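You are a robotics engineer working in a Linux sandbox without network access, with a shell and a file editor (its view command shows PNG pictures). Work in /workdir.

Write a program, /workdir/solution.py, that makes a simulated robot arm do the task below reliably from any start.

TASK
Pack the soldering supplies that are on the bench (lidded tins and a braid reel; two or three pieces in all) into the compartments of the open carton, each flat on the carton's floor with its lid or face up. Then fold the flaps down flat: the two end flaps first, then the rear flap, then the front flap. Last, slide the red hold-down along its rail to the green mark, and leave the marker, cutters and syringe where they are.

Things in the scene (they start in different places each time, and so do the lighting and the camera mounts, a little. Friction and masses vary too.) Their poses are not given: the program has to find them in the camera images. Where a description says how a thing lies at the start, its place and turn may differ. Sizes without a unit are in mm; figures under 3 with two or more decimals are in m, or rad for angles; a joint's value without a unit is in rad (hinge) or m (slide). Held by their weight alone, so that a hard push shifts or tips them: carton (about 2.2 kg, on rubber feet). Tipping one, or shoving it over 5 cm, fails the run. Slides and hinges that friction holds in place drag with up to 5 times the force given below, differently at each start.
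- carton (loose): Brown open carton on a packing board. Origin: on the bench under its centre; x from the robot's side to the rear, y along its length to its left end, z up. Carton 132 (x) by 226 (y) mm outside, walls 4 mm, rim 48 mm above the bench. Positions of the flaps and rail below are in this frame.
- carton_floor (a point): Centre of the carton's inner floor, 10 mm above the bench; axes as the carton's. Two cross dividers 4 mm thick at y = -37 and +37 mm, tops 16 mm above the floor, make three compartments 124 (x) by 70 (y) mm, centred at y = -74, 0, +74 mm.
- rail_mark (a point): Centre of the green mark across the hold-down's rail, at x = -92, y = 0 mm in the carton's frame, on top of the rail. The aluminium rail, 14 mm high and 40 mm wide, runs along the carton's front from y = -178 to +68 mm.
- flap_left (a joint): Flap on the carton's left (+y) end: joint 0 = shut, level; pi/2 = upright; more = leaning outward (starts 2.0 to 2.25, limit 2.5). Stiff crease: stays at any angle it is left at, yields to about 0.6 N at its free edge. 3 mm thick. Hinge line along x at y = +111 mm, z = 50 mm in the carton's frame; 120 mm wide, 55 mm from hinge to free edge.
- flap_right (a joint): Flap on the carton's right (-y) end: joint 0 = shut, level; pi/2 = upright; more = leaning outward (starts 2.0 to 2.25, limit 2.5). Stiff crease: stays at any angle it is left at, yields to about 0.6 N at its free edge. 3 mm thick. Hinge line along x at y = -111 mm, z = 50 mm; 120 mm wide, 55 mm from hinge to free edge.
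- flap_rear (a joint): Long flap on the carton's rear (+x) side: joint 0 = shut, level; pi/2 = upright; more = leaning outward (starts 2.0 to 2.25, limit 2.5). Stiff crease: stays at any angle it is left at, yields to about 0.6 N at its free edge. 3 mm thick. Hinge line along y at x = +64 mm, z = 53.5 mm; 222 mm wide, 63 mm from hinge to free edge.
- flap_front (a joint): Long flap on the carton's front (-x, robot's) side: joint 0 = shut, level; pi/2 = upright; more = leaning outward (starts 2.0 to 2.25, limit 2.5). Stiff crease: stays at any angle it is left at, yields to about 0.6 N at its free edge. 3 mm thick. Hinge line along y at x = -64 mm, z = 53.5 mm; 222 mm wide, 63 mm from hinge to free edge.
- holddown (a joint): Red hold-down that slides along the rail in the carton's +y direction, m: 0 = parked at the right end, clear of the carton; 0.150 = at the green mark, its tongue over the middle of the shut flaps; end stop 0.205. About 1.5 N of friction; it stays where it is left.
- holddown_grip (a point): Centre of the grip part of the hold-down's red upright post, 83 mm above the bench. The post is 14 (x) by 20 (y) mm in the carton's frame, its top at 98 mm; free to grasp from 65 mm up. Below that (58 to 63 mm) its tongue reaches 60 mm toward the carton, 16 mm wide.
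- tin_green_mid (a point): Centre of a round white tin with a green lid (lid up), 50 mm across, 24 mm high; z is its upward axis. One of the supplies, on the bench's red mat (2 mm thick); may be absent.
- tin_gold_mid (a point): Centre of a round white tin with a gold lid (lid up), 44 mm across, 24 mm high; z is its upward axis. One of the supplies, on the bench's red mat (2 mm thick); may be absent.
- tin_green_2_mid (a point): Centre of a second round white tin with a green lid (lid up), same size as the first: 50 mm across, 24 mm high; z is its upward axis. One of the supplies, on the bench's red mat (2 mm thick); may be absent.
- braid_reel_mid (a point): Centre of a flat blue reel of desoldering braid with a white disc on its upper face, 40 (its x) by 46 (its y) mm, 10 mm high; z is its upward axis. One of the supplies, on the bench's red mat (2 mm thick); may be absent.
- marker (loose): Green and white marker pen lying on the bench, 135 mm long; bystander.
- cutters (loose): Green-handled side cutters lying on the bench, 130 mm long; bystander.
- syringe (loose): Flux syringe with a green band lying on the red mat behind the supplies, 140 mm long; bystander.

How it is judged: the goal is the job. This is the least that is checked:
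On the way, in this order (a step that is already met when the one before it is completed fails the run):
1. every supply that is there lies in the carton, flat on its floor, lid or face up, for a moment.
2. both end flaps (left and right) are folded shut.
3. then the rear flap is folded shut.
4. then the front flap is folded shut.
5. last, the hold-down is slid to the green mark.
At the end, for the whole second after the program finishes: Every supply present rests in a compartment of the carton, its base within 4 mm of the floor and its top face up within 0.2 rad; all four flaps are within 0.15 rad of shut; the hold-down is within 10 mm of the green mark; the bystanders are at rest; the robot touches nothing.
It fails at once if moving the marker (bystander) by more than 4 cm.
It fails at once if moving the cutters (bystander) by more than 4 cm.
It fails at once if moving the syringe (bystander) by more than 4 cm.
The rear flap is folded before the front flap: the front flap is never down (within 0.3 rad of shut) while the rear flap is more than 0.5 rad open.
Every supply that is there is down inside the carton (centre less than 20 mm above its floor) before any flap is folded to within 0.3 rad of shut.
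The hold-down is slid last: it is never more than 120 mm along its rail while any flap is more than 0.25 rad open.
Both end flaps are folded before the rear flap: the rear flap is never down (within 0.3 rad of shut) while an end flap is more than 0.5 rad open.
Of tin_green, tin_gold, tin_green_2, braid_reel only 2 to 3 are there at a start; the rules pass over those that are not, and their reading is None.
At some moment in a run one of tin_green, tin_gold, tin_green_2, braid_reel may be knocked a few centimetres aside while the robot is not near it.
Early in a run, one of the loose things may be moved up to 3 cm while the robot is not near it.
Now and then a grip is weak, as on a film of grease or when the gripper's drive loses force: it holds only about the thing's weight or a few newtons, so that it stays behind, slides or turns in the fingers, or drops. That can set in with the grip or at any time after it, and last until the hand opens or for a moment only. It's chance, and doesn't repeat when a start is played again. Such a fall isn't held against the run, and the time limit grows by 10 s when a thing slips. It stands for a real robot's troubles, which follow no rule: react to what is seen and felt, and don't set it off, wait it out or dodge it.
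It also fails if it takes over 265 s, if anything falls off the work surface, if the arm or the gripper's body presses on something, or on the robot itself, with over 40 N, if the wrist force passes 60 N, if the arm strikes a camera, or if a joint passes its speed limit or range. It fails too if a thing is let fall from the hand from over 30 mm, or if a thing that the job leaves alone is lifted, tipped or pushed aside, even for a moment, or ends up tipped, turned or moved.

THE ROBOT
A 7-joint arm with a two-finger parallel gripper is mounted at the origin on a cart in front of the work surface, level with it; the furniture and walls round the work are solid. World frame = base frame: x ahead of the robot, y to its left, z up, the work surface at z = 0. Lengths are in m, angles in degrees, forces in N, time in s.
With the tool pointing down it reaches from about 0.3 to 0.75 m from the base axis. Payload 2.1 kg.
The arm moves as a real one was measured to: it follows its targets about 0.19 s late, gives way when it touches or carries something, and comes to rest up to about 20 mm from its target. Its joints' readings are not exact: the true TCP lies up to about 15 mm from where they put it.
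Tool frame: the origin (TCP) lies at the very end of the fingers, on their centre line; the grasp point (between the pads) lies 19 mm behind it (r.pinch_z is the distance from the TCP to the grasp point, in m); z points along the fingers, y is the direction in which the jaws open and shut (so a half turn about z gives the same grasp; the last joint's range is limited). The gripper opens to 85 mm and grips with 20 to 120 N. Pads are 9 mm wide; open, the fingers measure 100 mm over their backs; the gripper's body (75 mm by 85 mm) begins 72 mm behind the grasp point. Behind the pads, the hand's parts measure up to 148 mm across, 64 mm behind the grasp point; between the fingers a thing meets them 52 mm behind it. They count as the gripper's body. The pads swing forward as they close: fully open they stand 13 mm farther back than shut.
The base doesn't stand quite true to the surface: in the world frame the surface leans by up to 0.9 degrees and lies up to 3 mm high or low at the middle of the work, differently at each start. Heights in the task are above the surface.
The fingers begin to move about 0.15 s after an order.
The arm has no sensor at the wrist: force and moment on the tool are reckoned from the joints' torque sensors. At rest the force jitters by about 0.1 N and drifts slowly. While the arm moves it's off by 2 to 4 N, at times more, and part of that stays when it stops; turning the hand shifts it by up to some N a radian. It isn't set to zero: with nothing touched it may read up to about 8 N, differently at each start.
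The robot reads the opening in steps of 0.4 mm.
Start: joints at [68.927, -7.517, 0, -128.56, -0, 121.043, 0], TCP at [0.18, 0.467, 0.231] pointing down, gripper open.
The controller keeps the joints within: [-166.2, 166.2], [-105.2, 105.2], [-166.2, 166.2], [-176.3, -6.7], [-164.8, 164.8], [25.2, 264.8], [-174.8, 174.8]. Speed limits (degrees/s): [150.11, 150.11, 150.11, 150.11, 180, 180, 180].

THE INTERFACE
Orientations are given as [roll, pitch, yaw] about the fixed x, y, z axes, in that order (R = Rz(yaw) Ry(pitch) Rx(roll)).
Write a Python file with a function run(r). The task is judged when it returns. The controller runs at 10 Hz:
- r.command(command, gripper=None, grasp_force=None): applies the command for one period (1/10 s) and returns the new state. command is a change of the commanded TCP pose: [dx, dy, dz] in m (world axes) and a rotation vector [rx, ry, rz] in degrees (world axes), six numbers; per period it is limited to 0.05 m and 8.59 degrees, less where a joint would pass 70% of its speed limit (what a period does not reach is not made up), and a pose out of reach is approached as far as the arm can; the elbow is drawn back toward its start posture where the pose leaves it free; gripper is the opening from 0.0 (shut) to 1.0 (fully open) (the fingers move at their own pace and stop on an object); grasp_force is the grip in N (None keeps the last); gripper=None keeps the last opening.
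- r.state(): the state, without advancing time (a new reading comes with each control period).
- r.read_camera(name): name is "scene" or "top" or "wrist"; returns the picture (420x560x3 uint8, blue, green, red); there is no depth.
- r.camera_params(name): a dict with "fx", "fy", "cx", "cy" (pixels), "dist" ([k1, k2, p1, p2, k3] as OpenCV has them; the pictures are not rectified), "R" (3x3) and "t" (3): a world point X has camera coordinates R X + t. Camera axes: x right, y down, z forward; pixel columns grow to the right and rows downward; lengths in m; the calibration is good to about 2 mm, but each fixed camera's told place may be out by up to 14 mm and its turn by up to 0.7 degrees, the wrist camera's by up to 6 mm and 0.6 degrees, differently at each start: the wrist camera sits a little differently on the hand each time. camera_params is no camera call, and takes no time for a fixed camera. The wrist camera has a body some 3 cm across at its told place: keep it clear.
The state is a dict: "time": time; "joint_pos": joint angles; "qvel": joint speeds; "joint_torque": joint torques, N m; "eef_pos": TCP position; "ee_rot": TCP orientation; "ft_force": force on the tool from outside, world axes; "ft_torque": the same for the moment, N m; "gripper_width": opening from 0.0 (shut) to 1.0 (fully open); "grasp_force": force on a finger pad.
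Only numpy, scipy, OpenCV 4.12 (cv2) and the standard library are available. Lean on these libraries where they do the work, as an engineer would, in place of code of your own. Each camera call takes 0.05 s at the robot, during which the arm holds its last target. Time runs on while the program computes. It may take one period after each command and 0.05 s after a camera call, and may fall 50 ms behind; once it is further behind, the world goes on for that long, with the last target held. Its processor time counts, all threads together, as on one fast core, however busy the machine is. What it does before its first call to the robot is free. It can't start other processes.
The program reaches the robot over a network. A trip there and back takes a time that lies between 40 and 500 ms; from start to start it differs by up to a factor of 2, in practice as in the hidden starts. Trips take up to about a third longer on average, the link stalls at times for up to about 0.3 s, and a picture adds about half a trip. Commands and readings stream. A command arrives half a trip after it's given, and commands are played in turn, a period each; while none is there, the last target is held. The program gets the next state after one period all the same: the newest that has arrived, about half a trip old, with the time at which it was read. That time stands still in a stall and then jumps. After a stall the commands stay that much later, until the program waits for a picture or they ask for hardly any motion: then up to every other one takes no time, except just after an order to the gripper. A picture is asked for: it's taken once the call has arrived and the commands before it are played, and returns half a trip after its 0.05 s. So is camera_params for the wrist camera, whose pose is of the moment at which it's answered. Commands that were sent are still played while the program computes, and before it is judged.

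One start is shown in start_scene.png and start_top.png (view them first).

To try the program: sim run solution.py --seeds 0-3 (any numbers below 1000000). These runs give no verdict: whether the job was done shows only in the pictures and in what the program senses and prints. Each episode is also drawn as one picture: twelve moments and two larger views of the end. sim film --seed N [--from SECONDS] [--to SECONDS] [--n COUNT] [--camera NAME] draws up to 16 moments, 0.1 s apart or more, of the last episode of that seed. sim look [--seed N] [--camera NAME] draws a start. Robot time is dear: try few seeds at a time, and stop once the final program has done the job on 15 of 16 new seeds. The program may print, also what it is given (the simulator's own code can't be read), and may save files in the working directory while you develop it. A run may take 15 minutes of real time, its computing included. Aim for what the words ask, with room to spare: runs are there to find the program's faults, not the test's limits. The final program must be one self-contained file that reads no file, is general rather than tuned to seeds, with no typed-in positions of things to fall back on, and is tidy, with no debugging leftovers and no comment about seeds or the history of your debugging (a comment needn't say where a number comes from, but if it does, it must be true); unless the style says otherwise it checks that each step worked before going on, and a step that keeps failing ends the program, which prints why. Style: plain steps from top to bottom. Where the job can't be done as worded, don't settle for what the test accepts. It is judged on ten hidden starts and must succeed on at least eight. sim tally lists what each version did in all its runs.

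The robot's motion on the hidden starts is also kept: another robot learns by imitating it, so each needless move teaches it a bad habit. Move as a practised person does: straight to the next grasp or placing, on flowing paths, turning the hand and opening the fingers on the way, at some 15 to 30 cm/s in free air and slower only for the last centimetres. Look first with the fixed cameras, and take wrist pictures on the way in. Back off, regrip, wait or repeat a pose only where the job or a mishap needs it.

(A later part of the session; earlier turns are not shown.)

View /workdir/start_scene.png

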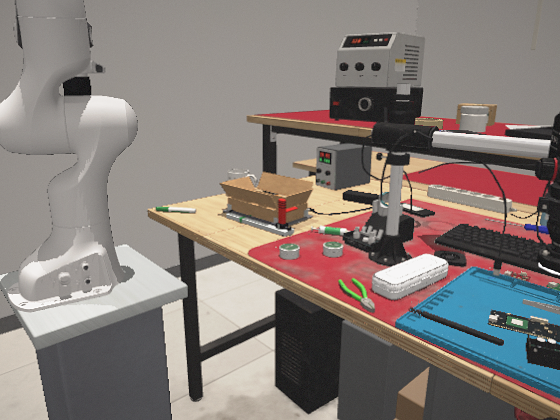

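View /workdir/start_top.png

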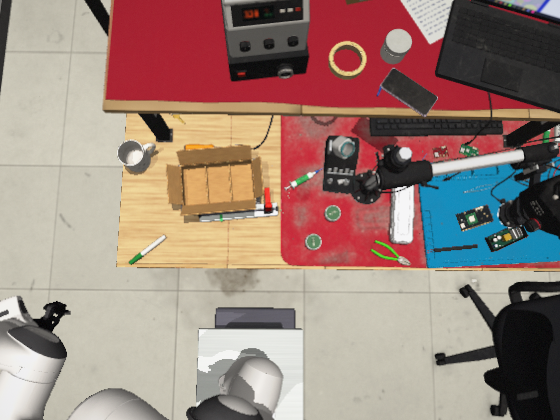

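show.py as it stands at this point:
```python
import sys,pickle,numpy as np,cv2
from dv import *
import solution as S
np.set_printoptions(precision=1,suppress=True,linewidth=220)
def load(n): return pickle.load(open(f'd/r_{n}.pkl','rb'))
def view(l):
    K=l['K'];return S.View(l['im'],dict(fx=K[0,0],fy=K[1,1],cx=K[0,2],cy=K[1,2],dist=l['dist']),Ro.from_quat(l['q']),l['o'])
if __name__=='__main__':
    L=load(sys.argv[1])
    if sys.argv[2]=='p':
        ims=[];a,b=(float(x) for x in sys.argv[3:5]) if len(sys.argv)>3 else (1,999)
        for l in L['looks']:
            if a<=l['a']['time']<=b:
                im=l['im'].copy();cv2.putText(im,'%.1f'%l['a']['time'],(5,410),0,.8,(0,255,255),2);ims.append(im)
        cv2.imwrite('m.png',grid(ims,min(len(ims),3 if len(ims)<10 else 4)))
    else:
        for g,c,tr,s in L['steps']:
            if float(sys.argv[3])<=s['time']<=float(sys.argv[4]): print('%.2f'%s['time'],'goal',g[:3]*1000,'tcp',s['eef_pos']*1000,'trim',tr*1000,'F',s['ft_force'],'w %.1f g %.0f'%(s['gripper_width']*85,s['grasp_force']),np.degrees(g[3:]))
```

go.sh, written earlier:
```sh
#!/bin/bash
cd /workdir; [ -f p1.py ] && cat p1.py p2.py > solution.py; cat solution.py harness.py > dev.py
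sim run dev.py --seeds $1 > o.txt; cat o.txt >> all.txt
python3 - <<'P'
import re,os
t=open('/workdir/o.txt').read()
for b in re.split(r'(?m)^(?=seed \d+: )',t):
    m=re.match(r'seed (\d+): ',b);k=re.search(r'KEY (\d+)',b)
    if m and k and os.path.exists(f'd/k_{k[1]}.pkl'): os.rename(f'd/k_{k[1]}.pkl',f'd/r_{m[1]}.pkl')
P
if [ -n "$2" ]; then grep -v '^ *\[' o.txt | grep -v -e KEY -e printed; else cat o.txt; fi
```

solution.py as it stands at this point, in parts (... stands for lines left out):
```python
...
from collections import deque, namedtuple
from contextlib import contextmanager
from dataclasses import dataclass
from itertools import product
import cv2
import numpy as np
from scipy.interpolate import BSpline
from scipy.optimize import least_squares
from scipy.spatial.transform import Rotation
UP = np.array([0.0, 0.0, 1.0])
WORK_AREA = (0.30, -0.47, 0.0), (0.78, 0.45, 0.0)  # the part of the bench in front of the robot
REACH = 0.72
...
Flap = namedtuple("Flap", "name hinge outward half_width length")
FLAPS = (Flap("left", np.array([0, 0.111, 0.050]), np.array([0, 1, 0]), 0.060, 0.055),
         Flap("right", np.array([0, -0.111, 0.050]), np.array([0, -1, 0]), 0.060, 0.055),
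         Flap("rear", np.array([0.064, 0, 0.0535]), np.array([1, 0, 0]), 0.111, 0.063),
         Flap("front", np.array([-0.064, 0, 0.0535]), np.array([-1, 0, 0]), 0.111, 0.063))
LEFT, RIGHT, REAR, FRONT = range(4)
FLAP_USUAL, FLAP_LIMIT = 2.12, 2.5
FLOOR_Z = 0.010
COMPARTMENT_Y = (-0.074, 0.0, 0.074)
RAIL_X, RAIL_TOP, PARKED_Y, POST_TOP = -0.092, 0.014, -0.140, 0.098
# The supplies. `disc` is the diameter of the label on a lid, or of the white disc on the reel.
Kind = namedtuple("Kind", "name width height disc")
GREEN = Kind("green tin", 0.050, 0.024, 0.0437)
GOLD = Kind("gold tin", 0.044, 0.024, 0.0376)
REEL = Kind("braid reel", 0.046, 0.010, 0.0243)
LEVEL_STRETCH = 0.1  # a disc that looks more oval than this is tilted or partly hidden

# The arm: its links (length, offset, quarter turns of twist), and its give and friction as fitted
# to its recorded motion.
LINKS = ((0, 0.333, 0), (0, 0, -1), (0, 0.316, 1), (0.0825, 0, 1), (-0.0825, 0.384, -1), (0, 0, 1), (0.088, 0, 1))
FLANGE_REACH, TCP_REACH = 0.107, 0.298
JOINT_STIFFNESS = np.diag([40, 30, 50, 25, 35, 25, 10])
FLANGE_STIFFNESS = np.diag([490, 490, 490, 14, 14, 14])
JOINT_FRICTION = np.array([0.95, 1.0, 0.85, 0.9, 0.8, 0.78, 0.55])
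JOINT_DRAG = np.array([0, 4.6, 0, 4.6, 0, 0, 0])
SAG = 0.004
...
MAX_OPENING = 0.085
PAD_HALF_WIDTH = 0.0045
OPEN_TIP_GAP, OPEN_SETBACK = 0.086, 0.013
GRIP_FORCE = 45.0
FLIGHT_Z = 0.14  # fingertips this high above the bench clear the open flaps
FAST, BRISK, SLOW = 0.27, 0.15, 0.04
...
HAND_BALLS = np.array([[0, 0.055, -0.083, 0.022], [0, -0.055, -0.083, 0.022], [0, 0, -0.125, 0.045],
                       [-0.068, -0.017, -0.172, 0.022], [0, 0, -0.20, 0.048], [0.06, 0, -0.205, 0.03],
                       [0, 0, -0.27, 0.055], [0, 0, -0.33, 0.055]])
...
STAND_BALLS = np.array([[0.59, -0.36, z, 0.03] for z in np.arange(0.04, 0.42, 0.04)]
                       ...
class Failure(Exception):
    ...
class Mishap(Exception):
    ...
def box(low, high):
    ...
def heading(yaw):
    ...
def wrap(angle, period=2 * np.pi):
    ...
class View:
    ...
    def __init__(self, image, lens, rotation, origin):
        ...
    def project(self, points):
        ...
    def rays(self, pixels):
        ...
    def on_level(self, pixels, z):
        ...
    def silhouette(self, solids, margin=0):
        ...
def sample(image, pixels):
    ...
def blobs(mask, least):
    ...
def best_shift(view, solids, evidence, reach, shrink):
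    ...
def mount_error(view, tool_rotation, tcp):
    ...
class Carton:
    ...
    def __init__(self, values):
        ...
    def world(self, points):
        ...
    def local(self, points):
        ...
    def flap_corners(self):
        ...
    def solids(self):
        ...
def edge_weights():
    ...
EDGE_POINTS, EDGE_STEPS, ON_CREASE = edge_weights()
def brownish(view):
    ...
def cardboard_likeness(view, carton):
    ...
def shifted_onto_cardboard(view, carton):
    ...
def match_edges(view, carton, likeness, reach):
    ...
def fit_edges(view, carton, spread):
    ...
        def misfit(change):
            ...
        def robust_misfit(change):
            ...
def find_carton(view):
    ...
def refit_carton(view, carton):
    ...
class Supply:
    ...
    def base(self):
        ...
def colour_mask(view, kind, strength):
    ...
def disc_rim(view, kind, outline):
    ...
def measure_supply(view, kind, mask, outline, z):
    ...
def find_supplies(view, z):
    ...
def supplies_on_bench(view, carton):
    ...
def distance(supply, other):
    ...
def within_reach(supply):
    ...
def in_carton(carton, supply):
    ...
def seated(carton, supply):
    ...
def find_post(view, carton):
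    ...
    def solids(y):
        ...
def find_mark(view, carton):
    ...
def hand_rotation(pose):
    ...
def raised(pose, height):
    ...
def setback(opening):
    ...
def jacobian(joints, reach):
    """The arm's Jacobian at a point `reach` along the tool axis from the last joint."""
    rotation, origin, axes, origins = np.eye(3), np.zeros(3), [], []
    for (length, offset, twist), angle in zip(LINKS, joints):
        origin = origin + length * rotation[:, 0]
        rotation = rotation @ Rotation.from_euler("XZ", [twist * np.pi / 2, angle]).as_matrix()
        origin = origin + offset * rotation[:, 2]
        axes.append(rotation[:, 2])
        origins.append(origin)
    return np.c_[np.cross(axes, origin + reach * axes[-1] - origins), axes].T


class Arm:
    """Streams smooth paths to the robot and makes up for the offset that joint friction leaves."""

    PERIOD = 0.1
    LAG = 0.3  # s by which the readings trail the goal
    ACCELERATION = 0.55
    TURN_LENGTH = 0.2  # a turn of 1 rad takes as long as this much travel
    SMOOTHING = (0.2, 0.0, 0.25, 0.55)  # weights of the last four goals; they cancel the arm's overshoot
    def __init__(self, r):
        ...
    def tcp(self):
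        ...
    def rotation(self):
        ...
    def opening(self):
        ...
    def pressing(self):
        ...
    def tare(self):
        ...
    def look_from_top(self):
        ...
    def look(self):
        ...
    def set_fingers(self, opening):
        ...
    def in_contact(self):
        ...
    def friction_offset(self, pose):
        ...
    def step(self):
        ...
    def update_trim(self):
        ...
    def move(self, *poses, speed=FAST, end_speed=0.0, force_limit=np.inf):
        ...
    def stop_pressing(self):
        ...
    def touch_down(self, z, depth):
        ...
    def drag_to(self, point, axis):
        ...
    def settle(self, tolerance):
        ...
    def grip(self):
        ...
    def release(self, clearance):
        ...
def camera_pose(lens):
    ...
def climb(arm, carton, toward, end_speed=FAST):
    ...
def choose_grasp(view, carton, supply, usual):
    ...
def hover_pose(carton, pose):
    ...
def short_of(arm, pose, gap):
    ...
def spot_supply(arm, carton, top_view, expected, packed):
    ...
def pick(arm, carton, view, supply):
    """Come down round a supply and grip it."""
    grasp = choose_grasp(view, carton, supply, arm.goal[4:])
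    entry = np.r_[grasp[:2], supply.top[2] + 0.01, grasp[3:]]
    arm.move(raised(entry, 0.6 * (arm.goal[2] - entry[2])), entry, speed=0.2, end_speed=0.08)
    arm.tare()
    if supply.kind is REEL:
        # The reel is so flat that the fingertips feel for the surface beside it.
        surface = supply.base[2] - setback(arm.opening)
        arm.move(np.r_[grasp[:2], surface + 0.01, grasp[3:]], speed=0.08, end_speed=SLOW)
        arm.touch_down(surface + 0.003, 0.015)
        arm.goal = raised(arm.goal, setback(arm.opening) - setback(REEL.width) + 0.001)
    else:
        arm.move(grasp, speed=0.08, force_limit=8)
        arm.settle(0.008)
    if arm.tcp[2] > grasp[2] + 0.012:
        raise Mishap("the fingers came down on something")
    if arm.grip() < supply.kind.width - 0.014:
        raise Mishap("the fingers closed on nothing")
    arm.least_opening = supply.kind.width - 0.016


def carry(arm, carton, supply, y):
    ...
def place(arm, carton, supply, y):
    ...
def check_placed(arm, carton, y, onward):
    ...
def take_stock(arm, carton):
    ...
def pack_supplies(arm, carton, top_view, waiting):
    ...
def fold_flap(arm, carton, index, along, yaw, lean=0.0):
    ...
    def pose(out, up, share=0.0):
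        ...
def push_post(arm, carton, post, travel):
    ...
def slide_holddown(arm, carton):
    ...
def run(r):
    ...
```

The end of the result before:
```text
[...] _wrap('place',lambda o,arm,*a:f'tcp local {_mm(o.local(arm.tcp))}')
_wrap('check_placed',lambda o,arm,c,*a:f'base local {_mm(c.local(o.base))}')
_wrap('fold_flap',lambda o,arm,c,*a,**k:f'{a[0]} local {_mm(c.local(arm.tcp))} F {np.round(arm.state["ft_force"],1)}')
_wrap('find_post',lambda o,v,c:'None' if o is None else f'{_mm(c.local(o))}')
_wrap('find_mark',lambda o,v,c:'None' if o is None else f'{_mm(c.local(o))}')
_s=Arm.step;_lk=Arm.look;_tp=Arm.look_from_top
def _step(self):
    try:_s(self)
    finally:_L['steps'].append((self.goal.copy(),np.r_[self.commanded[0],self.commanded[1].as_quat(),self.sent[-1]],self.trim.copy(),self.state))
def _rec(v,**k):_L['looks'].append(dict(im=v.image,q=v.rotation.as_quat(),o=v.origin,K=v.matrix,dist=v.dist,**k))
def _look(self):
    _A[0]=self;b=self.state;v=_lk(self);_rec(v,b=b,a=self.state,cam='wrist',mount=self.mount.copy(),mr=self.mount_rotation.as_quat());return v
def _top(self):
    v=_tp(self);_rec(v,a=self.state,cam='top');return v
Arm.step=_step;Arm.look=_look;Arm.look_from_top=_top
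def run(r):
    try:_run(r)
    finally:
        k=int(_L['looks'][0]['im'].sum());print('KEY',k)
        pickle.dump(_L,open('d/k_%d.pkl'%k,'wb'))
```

```bash
cd /workdir && sed -n 328,356p p2.py; sim tally | tail -30; ls pics | tail
```

View /workdir/pics/film_55_12.png

View /workdir/pics/film_55_14.png

```text
    if in_carton(carton, supply):
        yaws, pitches = [carton.yaw + np.pi / 2], [0.0]
    else:
        yaws = np.radians(np.arange(10, 151, 10))
        if supply.kind is REEL:
            yaws = supply.yaw + np.pi / 2 * np.arange(-3, 4)
        yaws = [yaw for yaw in yaws if 0 < yaw < np.arctan2(supply.top[1], supply.top[0]) + 2.85]
        pitches = [0.0, -0.12, 0.12, -0.24, 0.24]
    lift = (0.001 if supply.kind is REEL else 0.009) - setback(supply.kind.width)
    poses = np.array([[*supply.base + lift * UP, 0, pitch, yaw] for yaw in yaws for pitch in pitches])
    axes = hand_rotation(poses).as_matrix()
    poses[:, :2] += axes[:, :2, 2] * supply.kind.height / 2

    bare = view.lit & ((view.red_green > 0.1) | ((view.red_green > 0) & (view.green_blue > 0.15)))
    spots = np.array([[across, side * (supply.kind.width / 2 + out), 0] for side in (-1, 1)
                      for out in np.linspace(0.009, 0.027, 6) for across in (-0.009, 0, 0.009)])
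    spots = (supply.top + supply.base) / 2 + spots @ axes.transpose(0, 2, 1)
    clutter = 1 - sample(bare, view.project(spots)).mean(axis=1)

    tall = np.r_[carton.flap_corners()[:, 1:3].reshape(-1, 3), [carton.world([RAIL_X, PARKED_Y, POST_TOP - 0.01])]]
    obstacles = np.r_[STAND_BALLS, np.c_[tall, [0.01] * len(tall)]]
    balls = poses[:, None, :3] + HAND_BALLS[:, :3] @ axes.transpose(0, 2, 1)
    gaps = np.min([np.linalg.norm(balls[:, :, None] + height * UP - obstacles[:, :3], axis=3)
                   - HAND_BALLS[:, 3:] - obstacles[:, 3] for height in (0, 0.05, 0.1, FLIGHT_Z)], axis=(0, 2, 3))

    turning = abs(poses[:, 4:] - usual) @ [0.8, 0.5] + 0.5 * abs(poses[:, 4])
    return poses[np.argmin(8 * clutter + 150 * np.maximum(0.025 - gaps, 0) + turning)]


version 1, probe.py: 1 runs, on seeds 0; peak wrist force 0 N, highest fall 0 mm, largest shift of a thing to be left alone 0 mm
version 2, probe.py: 1 runs, on seeds 0; peak wrist force 26 N, highest fall 0 mm, largest shift of a thing to be left alone 0 mm
version 3, probe0.py: 16 runs, on seeds 0-15; peak wrist force 0 N, highest fall 0 mm, largest shift of a thing to be left alone 0 mm
version 4, probe0.py: 16 runs, on seeds 0-15; peak wrist force 0 N, highest fall 0 mm, largest shift of a thing to be left alone 0 mm
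version 5, dev.py: 1 runs, on seeds 0; peak wrist force 17 N, highest fall 2 mm, largest shift of a thing to be left alone 0 mm
version 6, dev.py: 2 runs, on seeds 1-2; peak wrist force 19 N, highest fall 0 mm, largest shift of a thing to be left alone 0 mm
version 7, dev.py: 2 runs, on seeds 1-2; peak wrist force 21 N, highest fall 0 mm, largest shift of a thing to be left alone 0 mm
version 8, dev.py: 4 runs, on seeds 3-6; peak wrist force 23 N, highest fall 0 mm, largest shift of a thing to be left alone 0 mm
version 9, dev.py: 2 runs, on seeds 6-7; peak wrist force 18 N, highest fall 0 mm, largest shift of a thing to be left alone 0 mm
version 10, dev.py: 6 runs, on seeds 6-11; peak wrist force 22 N, highest fall 0 mm, largest shift of a thing to be left alone 0 mm
version 11, dev.py: 4 runs, on seeds 12-15; peak wrist force 21 N, highest fall 105 mm, largest shift of a thing to be left alone 0 mm
The program as it stands hasn't run.
look_1.png
look_2.png
look_3.png
look_4.png
look_5.png
look_6.png
look_7.png
look_8.png
part_0_0.png
part_1_6.png
```

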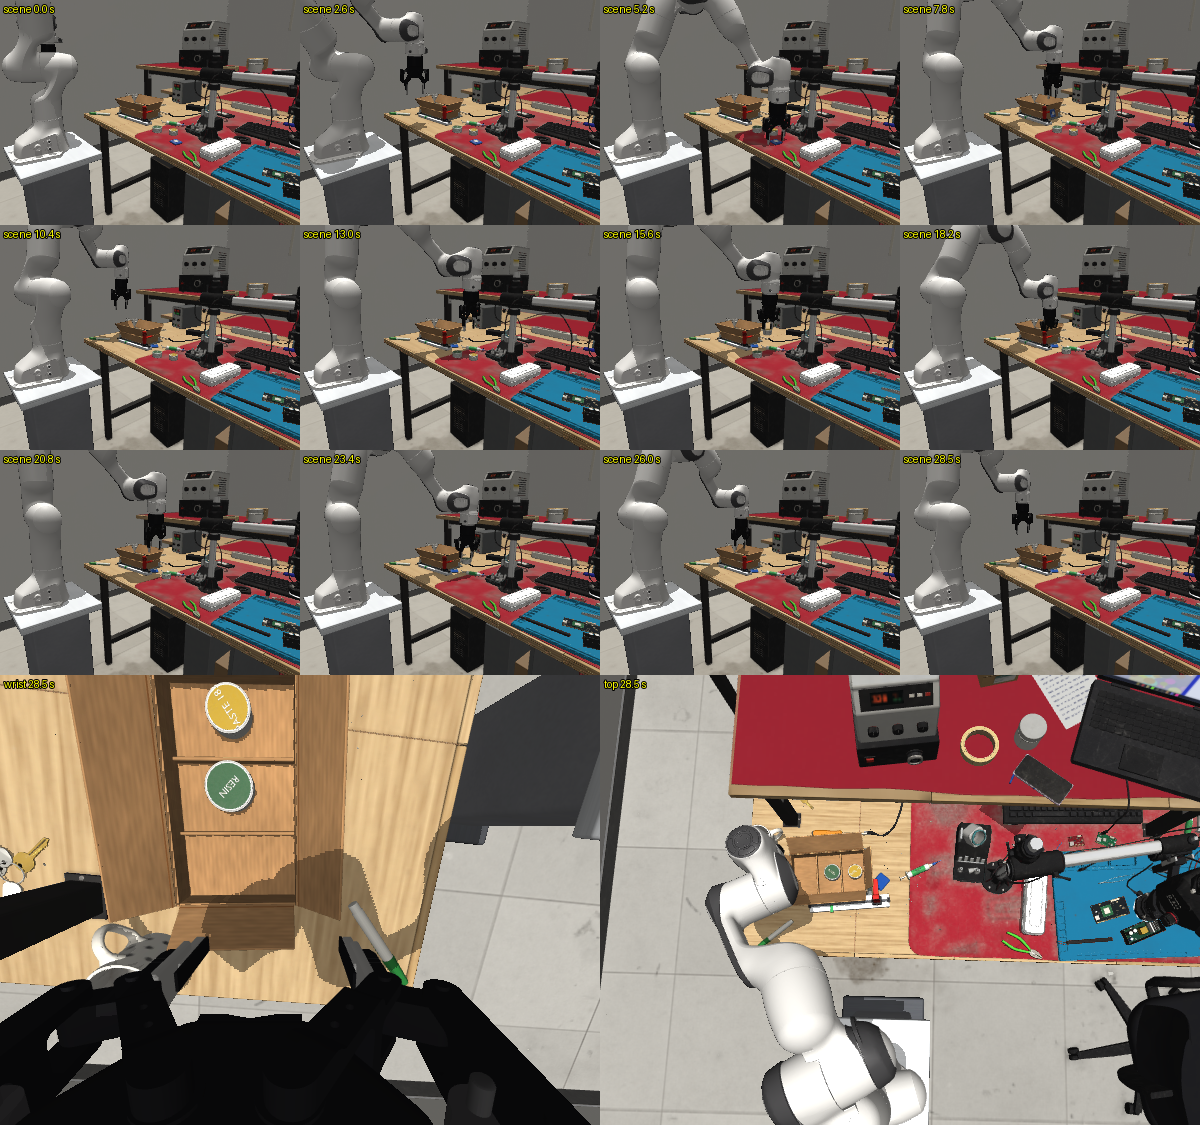

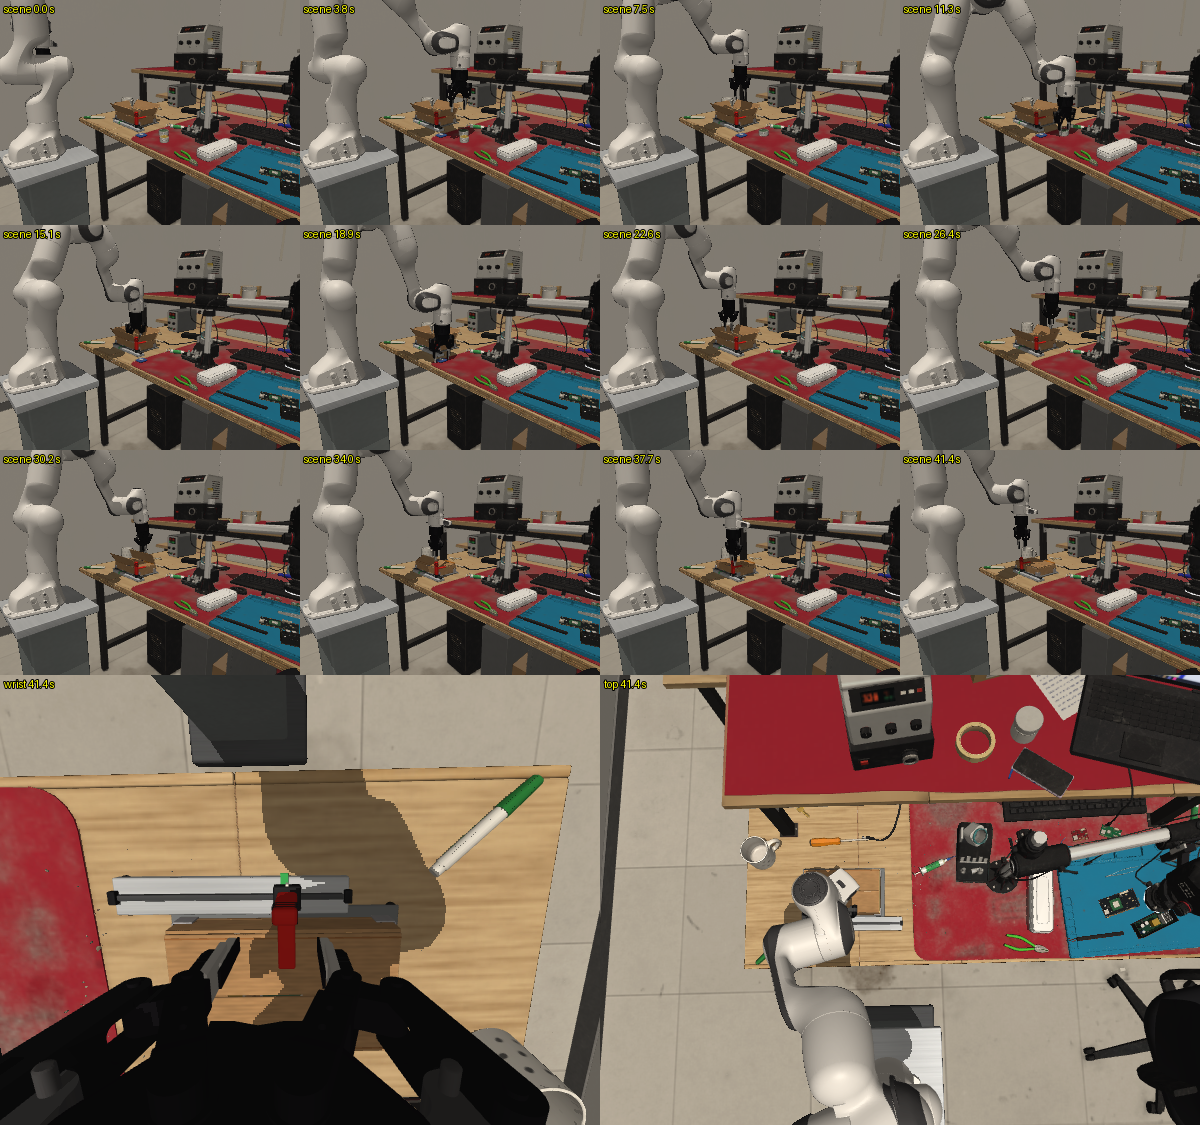

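```bash
cd /workdir && grep -B2 ' pick tcp' all.txt | grep -e choose_grasp -e pick | paste - - | awk '{print $3,$4,$5,"|",$(NF-4),$(NF-3),$(NF-2),$NF}' | tail -50; grep -e find_post -e find_mark all.txt | tail -44 | paste - - 
```

```text
[564.9, 73.7, 33.5] | [566.2, 73.0, 33.8] 46.9
[525.2, -215.5, 3.5] | [535.6, -215.6, 5.5] 43.4
[415.5, -102.0, 5.8] | [419.2, -103.0, 8.3] 46.9
[482.0, -319.9, -4.5] | [493.2, -316.6, 1.8] 41.5
[474.9, -362.6, 6.9] | [479.2, -367.0, 5.5] 41.1
[453.5, -266.7, 6.8] | [452.9, -265.2, 3.6] 47.3
[481.5, -319.8, 2.7] | [491.4, -319.2, 2.1] 41.1
[469.8, -158.6, 4.1] | [468.1, -157.6, 1.0] 47.3
[425.7, -49.0, 1.3] | [427.9, -49.1, 0.0] 43.0
[391.1, -300.1, 2.7] | [396.2, -302.9, -1.1] 47.3
[429.8, -182.3, 5.9] | [427.9, -180.9, 2.6] 47.3
[444.6, -234.9, 4.1] | [447.2, -238.9, 8.5] 44.2
[442.8, -144.6, 14.2] | [440.9, -143.5, 9.8] 41.9
[483.2, -338.2, 6.8] | [488.6, -341.9, 2.4] 46.9
[423.0, -284.4, 6.3] | [424.2, -284.3, 3.0] 41.1
[405.6, -194.2, 7.6] | [403.9, -193.0, 4.0] 47.3
[382.9, -263.9, 11.1] | [386.6, -265.8, 7.4] 41.1
[460.4, -119.0, 12.9] | [459.7, -118.3, 9.8] 47.3
[382.6, -263.9, 11.9] | [379.9, -262.8, 9.5] 41.1
[460.4, -119.1, 11.6] | [461.2, -118.4, 9.9] 47.3
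[390.7, -280.8, 6.0] | [390.6, -279.8, 4.8] 47.3
[428.3, -182.3, 2.3] | [431.6, -182.4, 2.7] 43.0
[382.6, -263.9, 11.9] | [379.9, -262.8, 9.5] 41.1
[460.5, -119.3, 12.2] | [461.3, -118.5, 10.4] 47.3
[390.7, -280.8, 6.0] | [390.6, -279.8, 4.8] 47.3
[428.3, -182.3, 1.6] | [431.7, -182.4, 2.7] 43.0
[421.6, -324.7, 8.7] | [421.4, -321.1, 4.3] 41.5
[473.5, -193.2, 9.1] | [473.8, -192.1, 7.7] 47.3
[455.6, 0.6, -3.5] | [458.5, -1.8, 2.5] 36.9
[460.4, -358.6, 10.3] | [461.6, -356.3, 7.7] 47.3
[467.6, -210.0, 10.8] | [469.3, -209.0, 9.5] 46.9
[413.4, -150.4, 7.5] | [411.6, -152.7, 5.2] 36.9
[513.6, -295.7, 6.6] | [517.0, -298.7, 4.5] 43.0
[399.8, -154.2, 9.7] | [399.4, -156.6, 8.7] 46.9
[395.5, -317.3, 5.5] | [396.5, -315.3, 3.6] 47.3
[491.1, -274.2, 7.4] | [491.3, -273.5, 5.5] 47.3
[441.3, -297.1, 7.2] | [445.5, -297.9, 7.6] 36.9
[508.9, -217.6, 12.7] | [510.0, -216.5, 11.6] 41.1
[549.2, -128.1, 12.1] | [549.9, -126.8, 10.3] 47.3
[491.3, -308.1, 3.5] | [492.6, -306.6, 5.4] 36.9
[412.1, -240.9, 8.4] | [412.8, -239.3, 7.9] 47.3
[533.3, -193.7, 8.8] | [534.1, -192.4, 7.6] 46.9
[441.6, -245.6, 9.4] | [441.0, -243.1, 7.9] 41.1
[502.5, -182.2, 10.1] | [502.7, -181.6, 8.5] 47.3
[412.1, -119.5, -0.0] | [415.5, -119.2, 2.3] 43.0
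[507.5, -301.8, 5.6] | [505.4, -298.5, 3.2] 47.3
[539.4, 116.3, 34.2] | [539.9, 116.4, 32.9] 46.9
[547.6, 98.8, 21.4] | [548.1, 98.5, 18.3] 46.9
[403.2, -237.7, 14.5] | [405.5, -236.8, -0.5] 36.9
[503.3, -181.1, 6.1] | [503.6, -179.8, 4.6] 47.3
      [36.1] find_post [-96.0, -12.1, 0.0]	      [36.1] find_mark [-94.4, 4.4, 14.0]
      [39.4] find_post [-96.8, 4.8, 0.0]	      [39.4] find_mark [-110.7, 4.3, 14.0]
      [30.6] find_post [-96.3, -142.4, -0.0]	      [30.6] find_mark [-96.2, 2.2, 14.0]
      [35.0] find_post [-96.7, 3.8, 0.0]	      [35.0] find_mark [-111.3, 2.9, 14.0]
      [32.4] find_post [-95.6, -142.4, 0.0]	      [32.4] find_mark [-95.4, 4.2, 14.0]
      [36.7] find_post [-96.0, 5.4, -0.0]	      [36.7] find_mark [-110.6, 3.8, 14.0]
      [40.3] find_post [-94.6, -144.0, 0.1]	      [40.3] find_mark [-93.6, 1.6, 14.0]
      [44.6] find_post [-94.4, 1.6, 0.0]	      [44.6] find_mark [-108.7, 2.4, 14.0]
      [40.1] find_post [-77.9, -144.8, -0.1]	      [40.1] find_mark [-98.8, 1.4, 14.0]
      [42.5] find_post None	      [42.5] find_mark [-98.6, 2.3, 14.0]
      [43.4] find_post [-88.4, -143.7, -0.1]	      [43.4] find_mark [-97.5, 2.2, 14.0]
      [48.1] find_post [-79.8, 2.9, 0.1]	      [48.1] find_mark [-112.8, 3.0, 14.0]
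      [32.0] find_post [-92.0, -139.1, 0.0]	      [32.0] find_mark [-96.1, 2.8, 14.0]
      [36.5] find_post [-97.1, 4.2, 0.0]	      [36.5] find_mark [-111.2, 2.7, 14.0]
      [32.4] find_post [-97.4, -148.0, 0.0]	      [32.4] find_mark [-96.3, -0.3, 14.0]
      [36.7] find_post [-96.9, -1.5, 0.0]	      [36.7] find_mark [-111.4, 0.7, 14.0]
      [39.1] find_post [-93.7, -145.7, 0.0]	      [39.1] find_mark [-97.0, 3.6, 14.0]
      [44.0] find_post [-94.5, 9.2, -0.0]	      [44.0] find_mark [-111.4, 4.3, 14.0]
      [35.6] find_post [-92.8, -135.7, 0.1]	      [35.6] find_mark [-97.0, 1.6, 14.0]
      [40.1] find_post [-94.4, 5.5, -0.0]	      [40.1] find_mark [-112.1, 2.4, 14.2]
      [50.0] find_post [-92.0, -144.2, 0.0]	      [50.0] find_mark [-95.7, -2.5, 14.0]
      [54.5] find_post [-91.2, -0.8, 0.0]	      [54.5] find_mark [-110.4, -0.5, 14.0]
```

```bash
cd /workdir && python3 - <<'E'
s=open('p2.py').read()
s=s.replace("""        arm.touch_down(surface + 0.003, 0.015)
""","""        arm.touch_down(surface + 0.003, 0.022)
""")
s=s.replace("""    if arm.tcp[2] > grasp[2] + 0.012:
        raise Mishap("the fingers came down on something")
""","""    if arm.tcp[2] > grasp[2] + (0.02 if supply.kind is REEL else 0.012):
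        raise Mishap("the fingers came down on something")
""")
s=s.replace("LAG = 0.3  #","LAG = 0.33  #")
open('p2.py','w').write(s)
E
cat p1.py p2.py > solution.py; wc -l solution.py; awk 'length>120{print FILENAME": "FNR": "length}' solution.py; python3 -m pyflakes solution.py 2>&1 | head
python3 - <<'E'
import ast,re
src=open('/workdir/solution.py').read()
t=ast.parse(src)
names=set()
for n in ast.walk(t):
    if isinstance(n,(ast.FunctionDef,ast.ClassDef)): names.add(n.name)
    if isinstance(n,ast.Name) and isinstance(n.ctx,ast.Store): names.add(n.id)
    if isinstance(n,ast.Attribute) and isinstance(n.ctx,ast.Store): names.add(n.attr)
    if isinstance(n,ast.alias): names.add(n.asname or n.name)
    if isinstance(n,ast.arg): names.add(n.arg)
print([n for n in names if len(re.findall(r'\b'+n+r'\b',src))<2])
E
grep -n -i -e seed -e debug -e todo solution.py
```

```text
1027 solution.py
[]
```

```bash
cd /workdir && python3 - <<'E'
s=open('p1.py').read()
s=s.replace("""# The arm: its links (length, offset, quarter turns of twist), and its give and friction as fitted
# to its recorded motion.
""","""# The arm: its links (length, offset, quarter turns of twist) and a model of its give and friction.
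""")
open('p1.py','w').write(s)
E
cat p1.py p2.py > solution.py; md5sum solution.py; sim run solution.py --seeds 100-103
```

```text
eba0627a3b34ff0191676d36eba29255  solution.py
seed 100: ran (36.98 s, 0.35 s of it while the program computed)
  peaks (forces smoothed over 0.04 s; joint_speed as a share of its limit): {'wrist_N': 13.98, 'joint_speed': 0.44}
  printed:
    done
seed 101: ran (37.94 s, 0.31 s of it while the program computed)
  peaks (forces smoothed over 0.04 s; joint_speed as a share of its limit): {'wrist_N': 20.17, 'joint_speed': 0.43}
  printed:
    done
seed 102: ran (37.09 s, 0.31 s of it while the program computed)
  peaks (forces smoothed over 0.04 s; joint_speed as a share of its limit): {'wrist_N': 16.66, 'joint_speed': 0.42}
  printed:
    done
seed 103: ran (39.6 s, 0.39 s of it while the program computed)
  peaks (forces smoothed over 0.04 s; joint_speed as a share of its limit): {'wrist_N': 19.97, 'joint_speed': 0.42}
  printed:
    braid reel: it did not come down on the carton's floor
    done
seed 100 drawn, picture: /workdir/pics/film_59_100.png
seed 101 drawn, picture: /workdir/pics/film_59_101.png
seed 102 drawn, picture: /workdir/pics/film_59_102.png
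seed 103 drawn, picture: /workdir/pics/film_59_103.png
4 run
```

View /workdir/pics/film_59_103.png

View /workdir/pics/film_59_100.png

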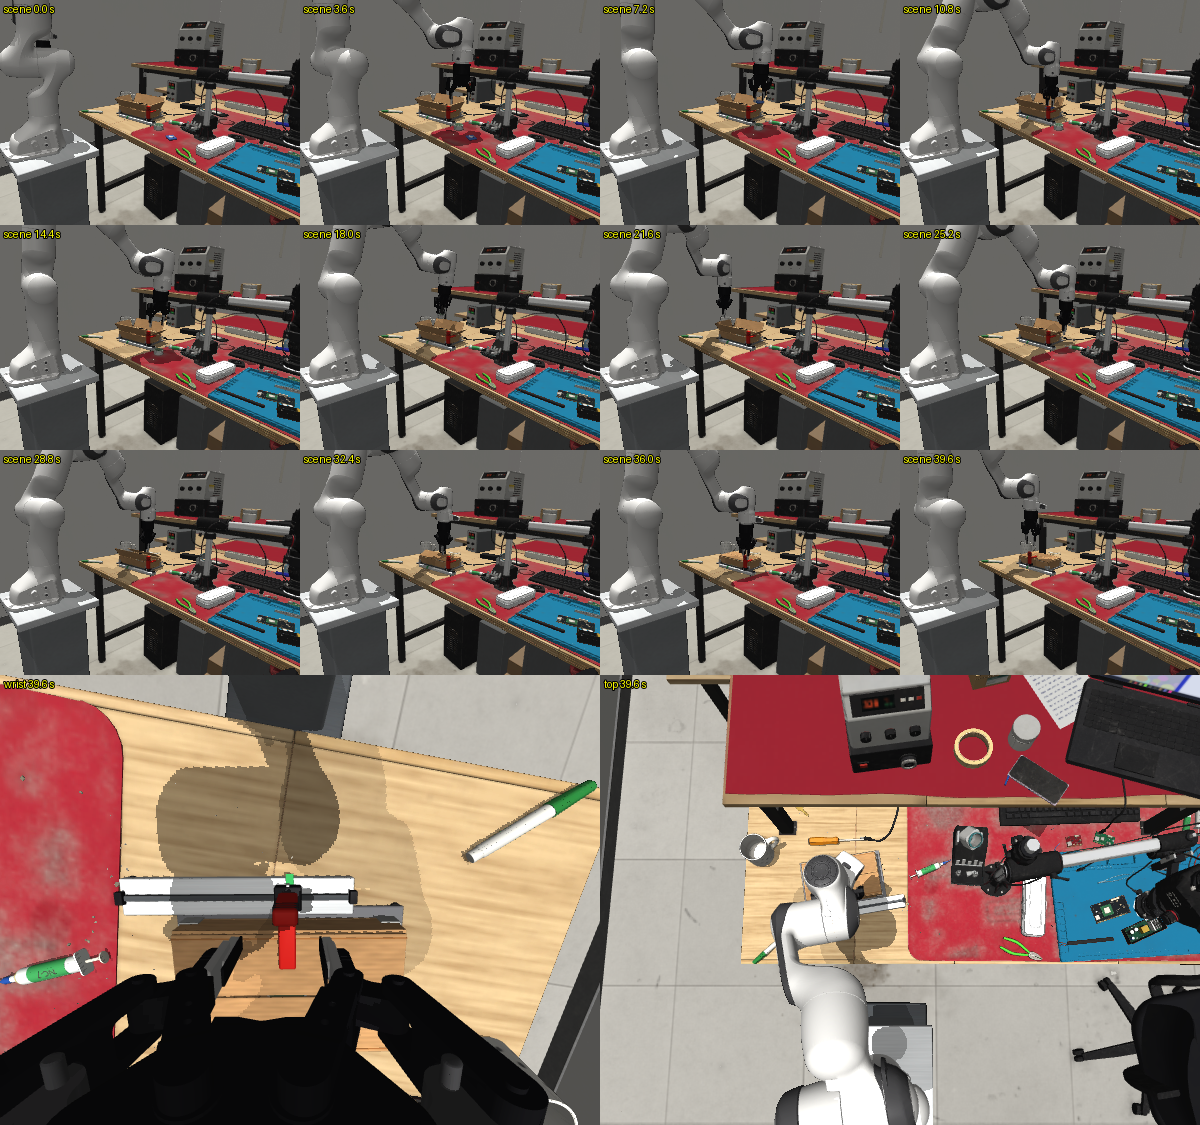

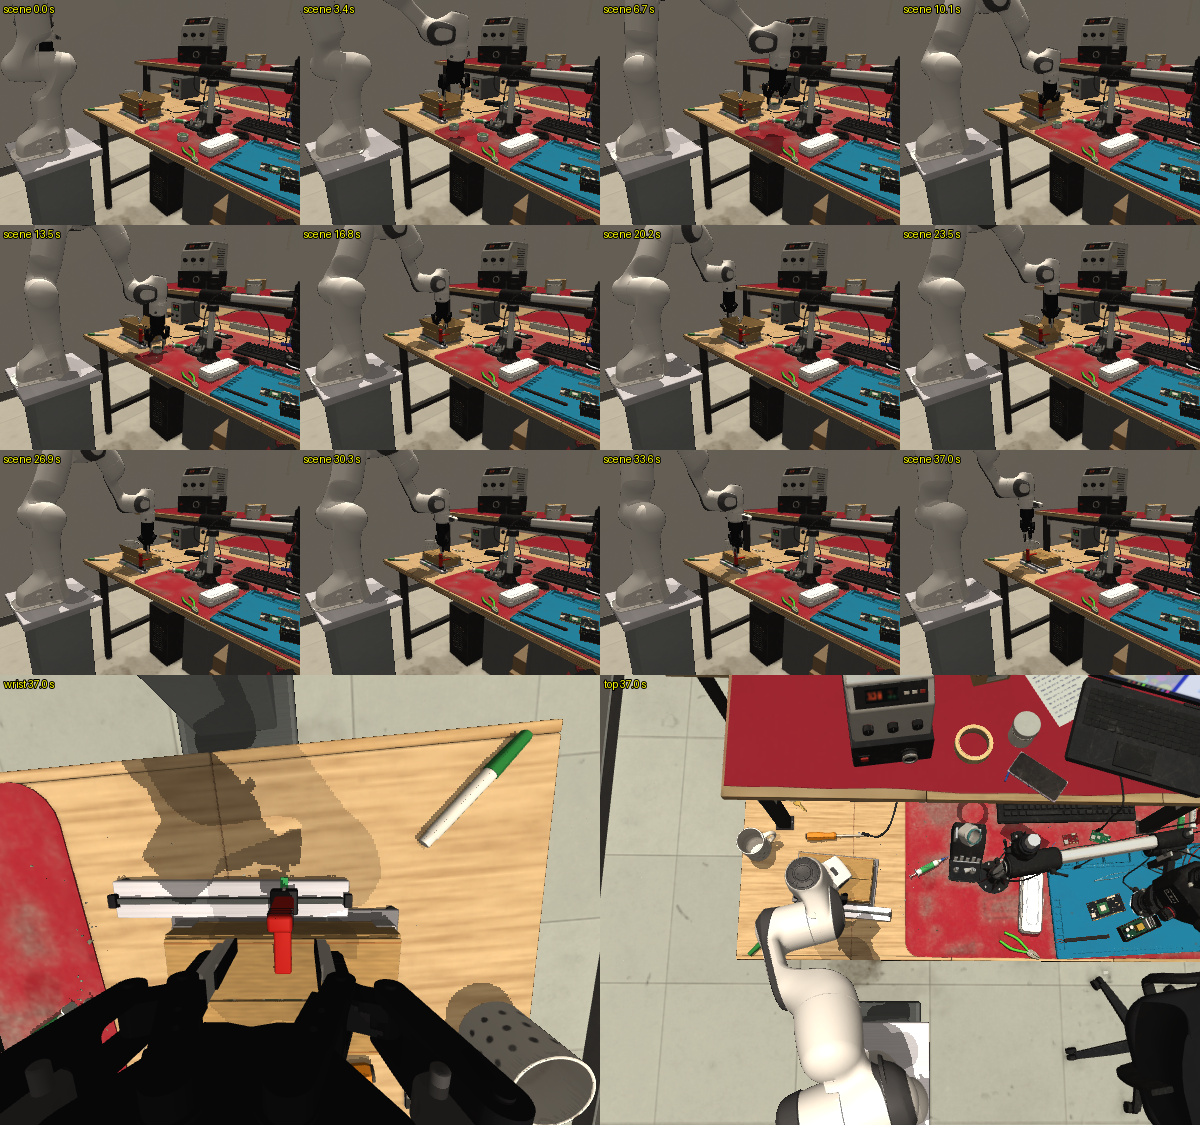

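```bash
cd /workdir && ./go.sh 103 | head -30; python3 show.py 103 s 7.5 12.5
```

```text
seed 103: ran (41.08 s, 0.48 s of it while the program computed)
  peaks (forces smoothed over 0.04 s; joint_speed as a share of its limit): {'wrist_N': 19.99, 'joint_speed': 0.42}
  printed:
      [0.1] fit_edges [585.4, 135.6, -0.7, -0.0, -0.0, 175.1] [2.02 2.06 2.05 2.18] n=159
      [0.1] choose_grasp [460.7, -240.5, -1.8] [ 0.  0. 67.]
      [3.6] find_supplies [('gre', [501.1, -148.7, -1.5], 0.01), ('bra', [456.2, -276.0, 3.5], 0.018)]
      [3.6] choose_grasp [456.2, -276.0, 1.7] [ 0.  0. 67.]
      [5.8] pick tcp [460.5, -278.1, 2.1] w 36.9
      [8.1] fit_edges [585.7, 135.7, 1.9, -2.2, -0.1, 152.7] [2.02 2.06 2.06 2.2 ] n=27
      [8.1] fit_edges [595.9, 68.8, 2.3, -5.1, -0.1, 153.7] [2.02 2.06 2.06 2.2 ] n=51
      [8.1] find_supplies [('bra', [586.2, 33.3, 136.3], 0.012)]
      [8.1] carry inhand [0.8, 0.1, 0.2] True
    braid reel: it did not come down on the carton's floor
      [9.8] fit_edges [595.9, 68.8, 2.3, -5.1, -0.1, 153.7] [2.02 2.06 2.06 2.2 ] n=0
      [9.8] fit_edges [591.4, 101.3, 1.6, -9.0, -2.2, 160.2] [2.02 2.08 2.05 2.19] n=34
      [10.6] fit_edges [598.5, 53.0, 1.0, -8.6, 0.3, 153.9] [2.02 2.06 2.07 2.19] n=44
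      [10.6] fit_edges [591.2, 100.8, 1.0, -0.9, 0.1, 154.0] [2.02 2.45 2.07 2.2 ] n=90
      [10.6] find_supplies [('bra', [607.3, -2.4, 159.0], 0.026)]
      [10.6] carry inhand [3.1, 0.3, 3.7] True
      [13.1] place tcp local [-0.3, -76.9, 9.5]
      [14.1] fit_edges [590.8, 101.6, -0.3, -3.5, -0.6, 156.6] [2.02 2.46 2.07 2.21] n=86
      [14.1] find_supplies [('gre', [501.2, -151.2, 2.5], 0.012), ('bra', [602.7, 23.9, 8.2], 0.011)]
      [14.1] check_placed base local [-0.5, -77.8, 7.2]
      [14.1] choose_grasp [502.1, -114.2, 5.5] [ 0. -7. 90.]
      [15.0] find_supplies [('gre', [501.2, -150.7, 1.8], 0.009), ('bra', [603.2, 25.4, 7.4], 0.032)]
      [15.0] choose_grasp [501.2, -149.3, 7.3] [ 0. -7. 90.]
      [16.8] pick tcp [501.4, -148.4, 5.3] w 48.0
      [18.8] fit_edges [590.8, 99.4, 0.4, -10.1, -2.1, 153.7] [2.01 2.45 2.08 2.21] n=140
      [18.8] find_supplies [('gre', [584.6, 78.5, 133.9], 0.009)]
      [18.8] carry inhand [-2.2, -0.0, 2.9] True
7.55 goal [575.6   8.6 139.3] tcp [542.6 -67.3 139.9] trim [ 3.  -1.3  1.1] F [ 0.8 -0.5  2.7] w 36.9 g 47 [ 0.   0.  94.7]
7.65 goal [583.8  28.1 139.3] tcp [553.8 -43.8 138.4] trim [ 3.  -1.3  1.2] F [ 0.8 -0.2  0.9] w 36.9 g 47 [ 0.   0.  96.6]
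7.75 goal [590.1  43.2 139.3] tcp [564.7 -19.2 137.4] trim [ 2.9 -1.3  1.2] F [ 1.1 -0.7  0.3] w 36.9 g 47 [ 0.   0.  98.1]
7.85 goal [594.7  54.1 139.3] tcp [574.6   4.3 136.8] trim [ 2.9 -1.2  1.4] F [0.1 0.9 0. ] w 36.9 g 47 [ 0.   0.  99.2]
7.95 goal [598.3  62.7 139.3] tcp [583.   24.6 136.5] trim [ 2.9 -1.2  1.5] F [1.4 0.3 0.9] w 36.9 g 47 [  0.   0. 100.]
8.28 goal [599.7  51.9 135.8] tcp [597.8  57.6 135.6] trim [ 2.8 -1.7  1.7] F [0.3 0.3 1.9] w 36.9 g 47 [ 0.   0.  99.8]
8.38 goal [601.8  36.3 129.3] tcp [598.8  57.4 135.2] trim [ 2.7 -2.3  2. ] F [-0.1 -0.4  2. ] w 36.9 g 47 [ 0.   0.  99.6]
8.47 goal [604.1  19.3 119.1] tcp [599.2  56.4 134.6] trim [ 2.4 -2.7  2.3] F [-0.1  0.6  2.9] w 36.9 g 47 [ 0.   0.  99.2]
8.57 goal [605.9   5.2 105.1] tcp [601.9  50.2 132.6] trim [ 2.1 -2.9  2.6] F [-0.2  1.3  2.2] w 36.9 g 47 [ 0.  0. 99.]
8.68 goal [607.1  -3.3  87.5] tcp [605.   37.8 127.5] trim [ 1.8 -3.   2.6] F [-0.5  2.3  2. ] w 36.9 g 47 [ 0.   0.  98.8]
8.78 goal [607.3  -5.2  72.8] tcp [607.2  22.  118.2] trim [ 1.6 -3.   2.6] F [0.6 1.8 2.7] w 36.9 g 47 [ 0.   0.  98.8]
8.88 goal [607.3  -5.2  57.8] tcp [608.1   6.8 104.7] trim [ 1.4 -2.9  2.5] F [1.1 0.7 2.5] w 36.9 g 47 [ 0.   0.  98.8]
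8.97 goal [607.3  -5.2  42.8] tcp [608.3  -3.9  89. ] trim [ 1.3 -2.6  2.3] F [ 0.2 -0.8  3. ] w 36.9 g 47 [ 0.   0.  98.8]
9.07 goal [607.3  -5.2  32. ] tcp [608.7  -8.5  73.5] trim [ 1.2 -2.2  2.2] F [0.6 0.7 5.3] w 36.9 g 47 [ 0.   0.  98.8]
9.18 goal [607.3  -5.2  25.4] tcp [609.5  -7.1  63.4] trim [ 1.  -1.9  2.2] F [-3.3  4.9 17.7] w 36.9 g 49 [ 0.   0.  98.8]
9.28 goal [607.3  -5.2  68.9] tcp [610.8  -4.5  61.7] trim [ 0.6 -2.   2.4] F [-3.   4.7 17.7] w 36.9 g 49 [ 0.   0.  98.8]
9.38 goal [607.3  -5.1  79.9] tcp [611.4  -3.4  61.6] trim [ 0.1 -2.2  2.6] F [-2.5  4.4 13. ] w 36.9 g 49 [ 0.   0.  98.8]
9.47 goal [607.3  -5.1  96.4] tcp [610.1  -3.7  65.8] trim [-0.3 -2.4  2.6] F [0.4 2.  1. ] w 36.9 g 48 [ 0.   0.  98.8]
9.57 goal [607.3  -5.  118.4] tcp [607.1  -5.9  70.2] trim [-0.2 -2.3  2.6] F [ 0.2  2.6 -1. ] w 36.9 g 48 [ 0.   0.  98.8]
9.68 goal [607.3  -4.4 142.3] tcp [605.6  -7.4  78.2] trim [-0.1 -2.   2.6] F [-0.4  1.7 -0.5] w 36.9 g 48 [ 0.   0.  98.8]
9.94 goal [607.3  -4.4 153.8] tcp [607.3  -7.  122.1] trim [-0.1 -1.9  2.6] F [-0.5  0.3  1.8] w 36.9 g 48 [ 0.   0.  98.8]
10.04 goal [607.3  -4.4 161.7] tcp [606.6  -6.7 131.4] trim [ 0.  -1.7  2.6] F [-0.5 -0.1  0.9] w 36.9 g 48 [ 0.   0.  98.8]
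10.14 goal [607.3  -4.4 165.8] tcp [605.6  -6.1 138.1] trim [ 0.2 -1.5  2.6] F [-0.4  0.3  0.7] w 36.9 g 48 [ 0.   0.  98.8]
10.24 goal [607.3  -4.4 167.3] tcp [606.   -5.8 145.9] trim [ 0.3 -1.4  2.6] F [-0.9  0.5  0.7] w 36.9 g 48 [ 0.   0.  98.8]
10.34 goal [607.3  -4.4 167.3] tcp [606.8  -5.6 154.4] trim [ 0.4 -1.3  2.6] F [-0.6  1.3  1.5] w 36.9 g 48 [ 0.   0.  98.8]
10.44 goal [607.3  -4.4 167.3] tcp [607.5  -5.5 161.1] trim [ 0.4 -1.2  2.6] F [-0.7  0.9  1.5] w 36.9 g 48 [ 0.   0.  98.8]
10.77 goal [606.7  -0.6 163.4] tcp [607.2  -5.3 165.5] trim [ 0.4 -1.   2.6] F [-0.3  0.9  0.8] w 36.9 g 48 [ 0.   0.  98.8]
10.87 goal [605.6   6.1 154.7] tcp [607.2  -5.3 165.5] trim [ 0.4 -0.9  2.6] F [-0.4  1.   1.1] w 36.9 g 48 [ 0.   0.  98.8]
10.97 goal [604.4  13.8 140.2] tcp [607.2  -4.6 165. ] trim [ 0.4 -0.9  2.6] F [-0.4 -0.1  1.8] w 36.9 g 48 [ 0.   0.  98.8]
11.07 goal [603.4  19.9 121.2] tcp [607.3  -0.7 161.4] trim [ 0.3 -0.8  2.7] F [-0.5 -0.   2.7] w 36.9 g 48 [ 0.   0.  98.8]
11.17 goal [602.9  23.2 101.5] tcp [606.1   5.7 152.8] trim [ 0.2 -0.8  2.7] F [-1.1 -0.5  3.3] w 36.9 g 48 [ 0.   0.  98.8]
11.27 goal [602.7  24.5  83.6] tcp [604.6  13.  139.3] trim [ 0.2 -0.8  2.7] F [-0.4  0.7  3.7] w 36.9 g 48 [ 0.   0.  98.8]
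11.37 goal [602.7  24.6  74.8] tcp [603.2  18.7 122. ] trim [ 0.3 -0.9  2.7] F [-0.7  1.9  3.8] w 36.9 g 48 [ 0.   0.  98.8]
11.47 goal [602.7  24.6  59.8] tcp [602.   22.3 103.3] trim [ 0.4 -1.   2.7] F [-0.3  1.3  2.7] w 36.9 g 48 [ 0.   0.  98.8]
11.57 goal [602.7  24.6  48. ] tcp [601.4  24.5  86.3] trim [ 0.4 -1.   2.7] F [-1.   1.4  2.2] w 36.9 g 48 [ 0.   0.  98.8]
11.67 goal [602.7  24.6  40.4] tcp [601.6  25.3  71.5] trim [ 0.5 -1.1  2.7] F [0.5 1.  1.5] w 36.9 g 48 [ 0.   0.  98.8]
11.77 goal [602.7  24.6  36.8] tcp [601.8  25.5  58.3] trim [ 0.6 -1.2  2.7] F [0.7 0.6 2.4] w 36.9 g 48 [ 0.   0.  98.8]
11.87 goal [602.7  24.6  32.8] tcp [602.   25.7  47.6] trim [ 0.7 -1.3  2.7] F [0.1 0.6 2.8] w 36.9 g 48 [ 0.   0.  98.8]
11.97 goal [602.7  24.6  28.8] tcp [602.1  25.8  39.8] trim [ 0.7 -1.4  2.7] F [-0.1 -0.1  2.3] w 36.9 g 48 [ 0.   0.  98.8]
12.07 goal [602.7  24.6  24.8] tcp [602.3  25.9  34.4] trim [ 0.8 -1.5  2.7] F [ 0.1 -0.3  2.2] w 36.9 g 48 [ 0.   0.  98.8]
12.17 goal [602.7  24.6  20.8] tcp [602.5  26.   30.5] trim [ 0.8 -1.7  2.7] F [-0.1 -0.4  2.3] w 36.9 g 48 [ 0.   0.  98.8]
12.27 goal [602.7  24.6  16.8] tcp [602.7  26.1  27.1] trim [ 0.8 -1.9  2.7] F [-0.1 -0.1  2.3] w 36.9 g 48 [ 0.   0.  98.8]
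12.37 goal [602.7  24.6  12.8] tcp [602.7  26.1  23.8] trim [ 0.8 -2.   2.7] F [-0.3  0.3  2.9] w 36.9 g 48 [ 0.   0.  98.8]
12.47 goal [602.7  24.6   8.8] tcp [602.7  26.   20.1] trim [ 0.8 -2.2  2.7] F [0.4 0.8 2.8] w 36.9 g 48 [ 0.   0.  98.8]
```

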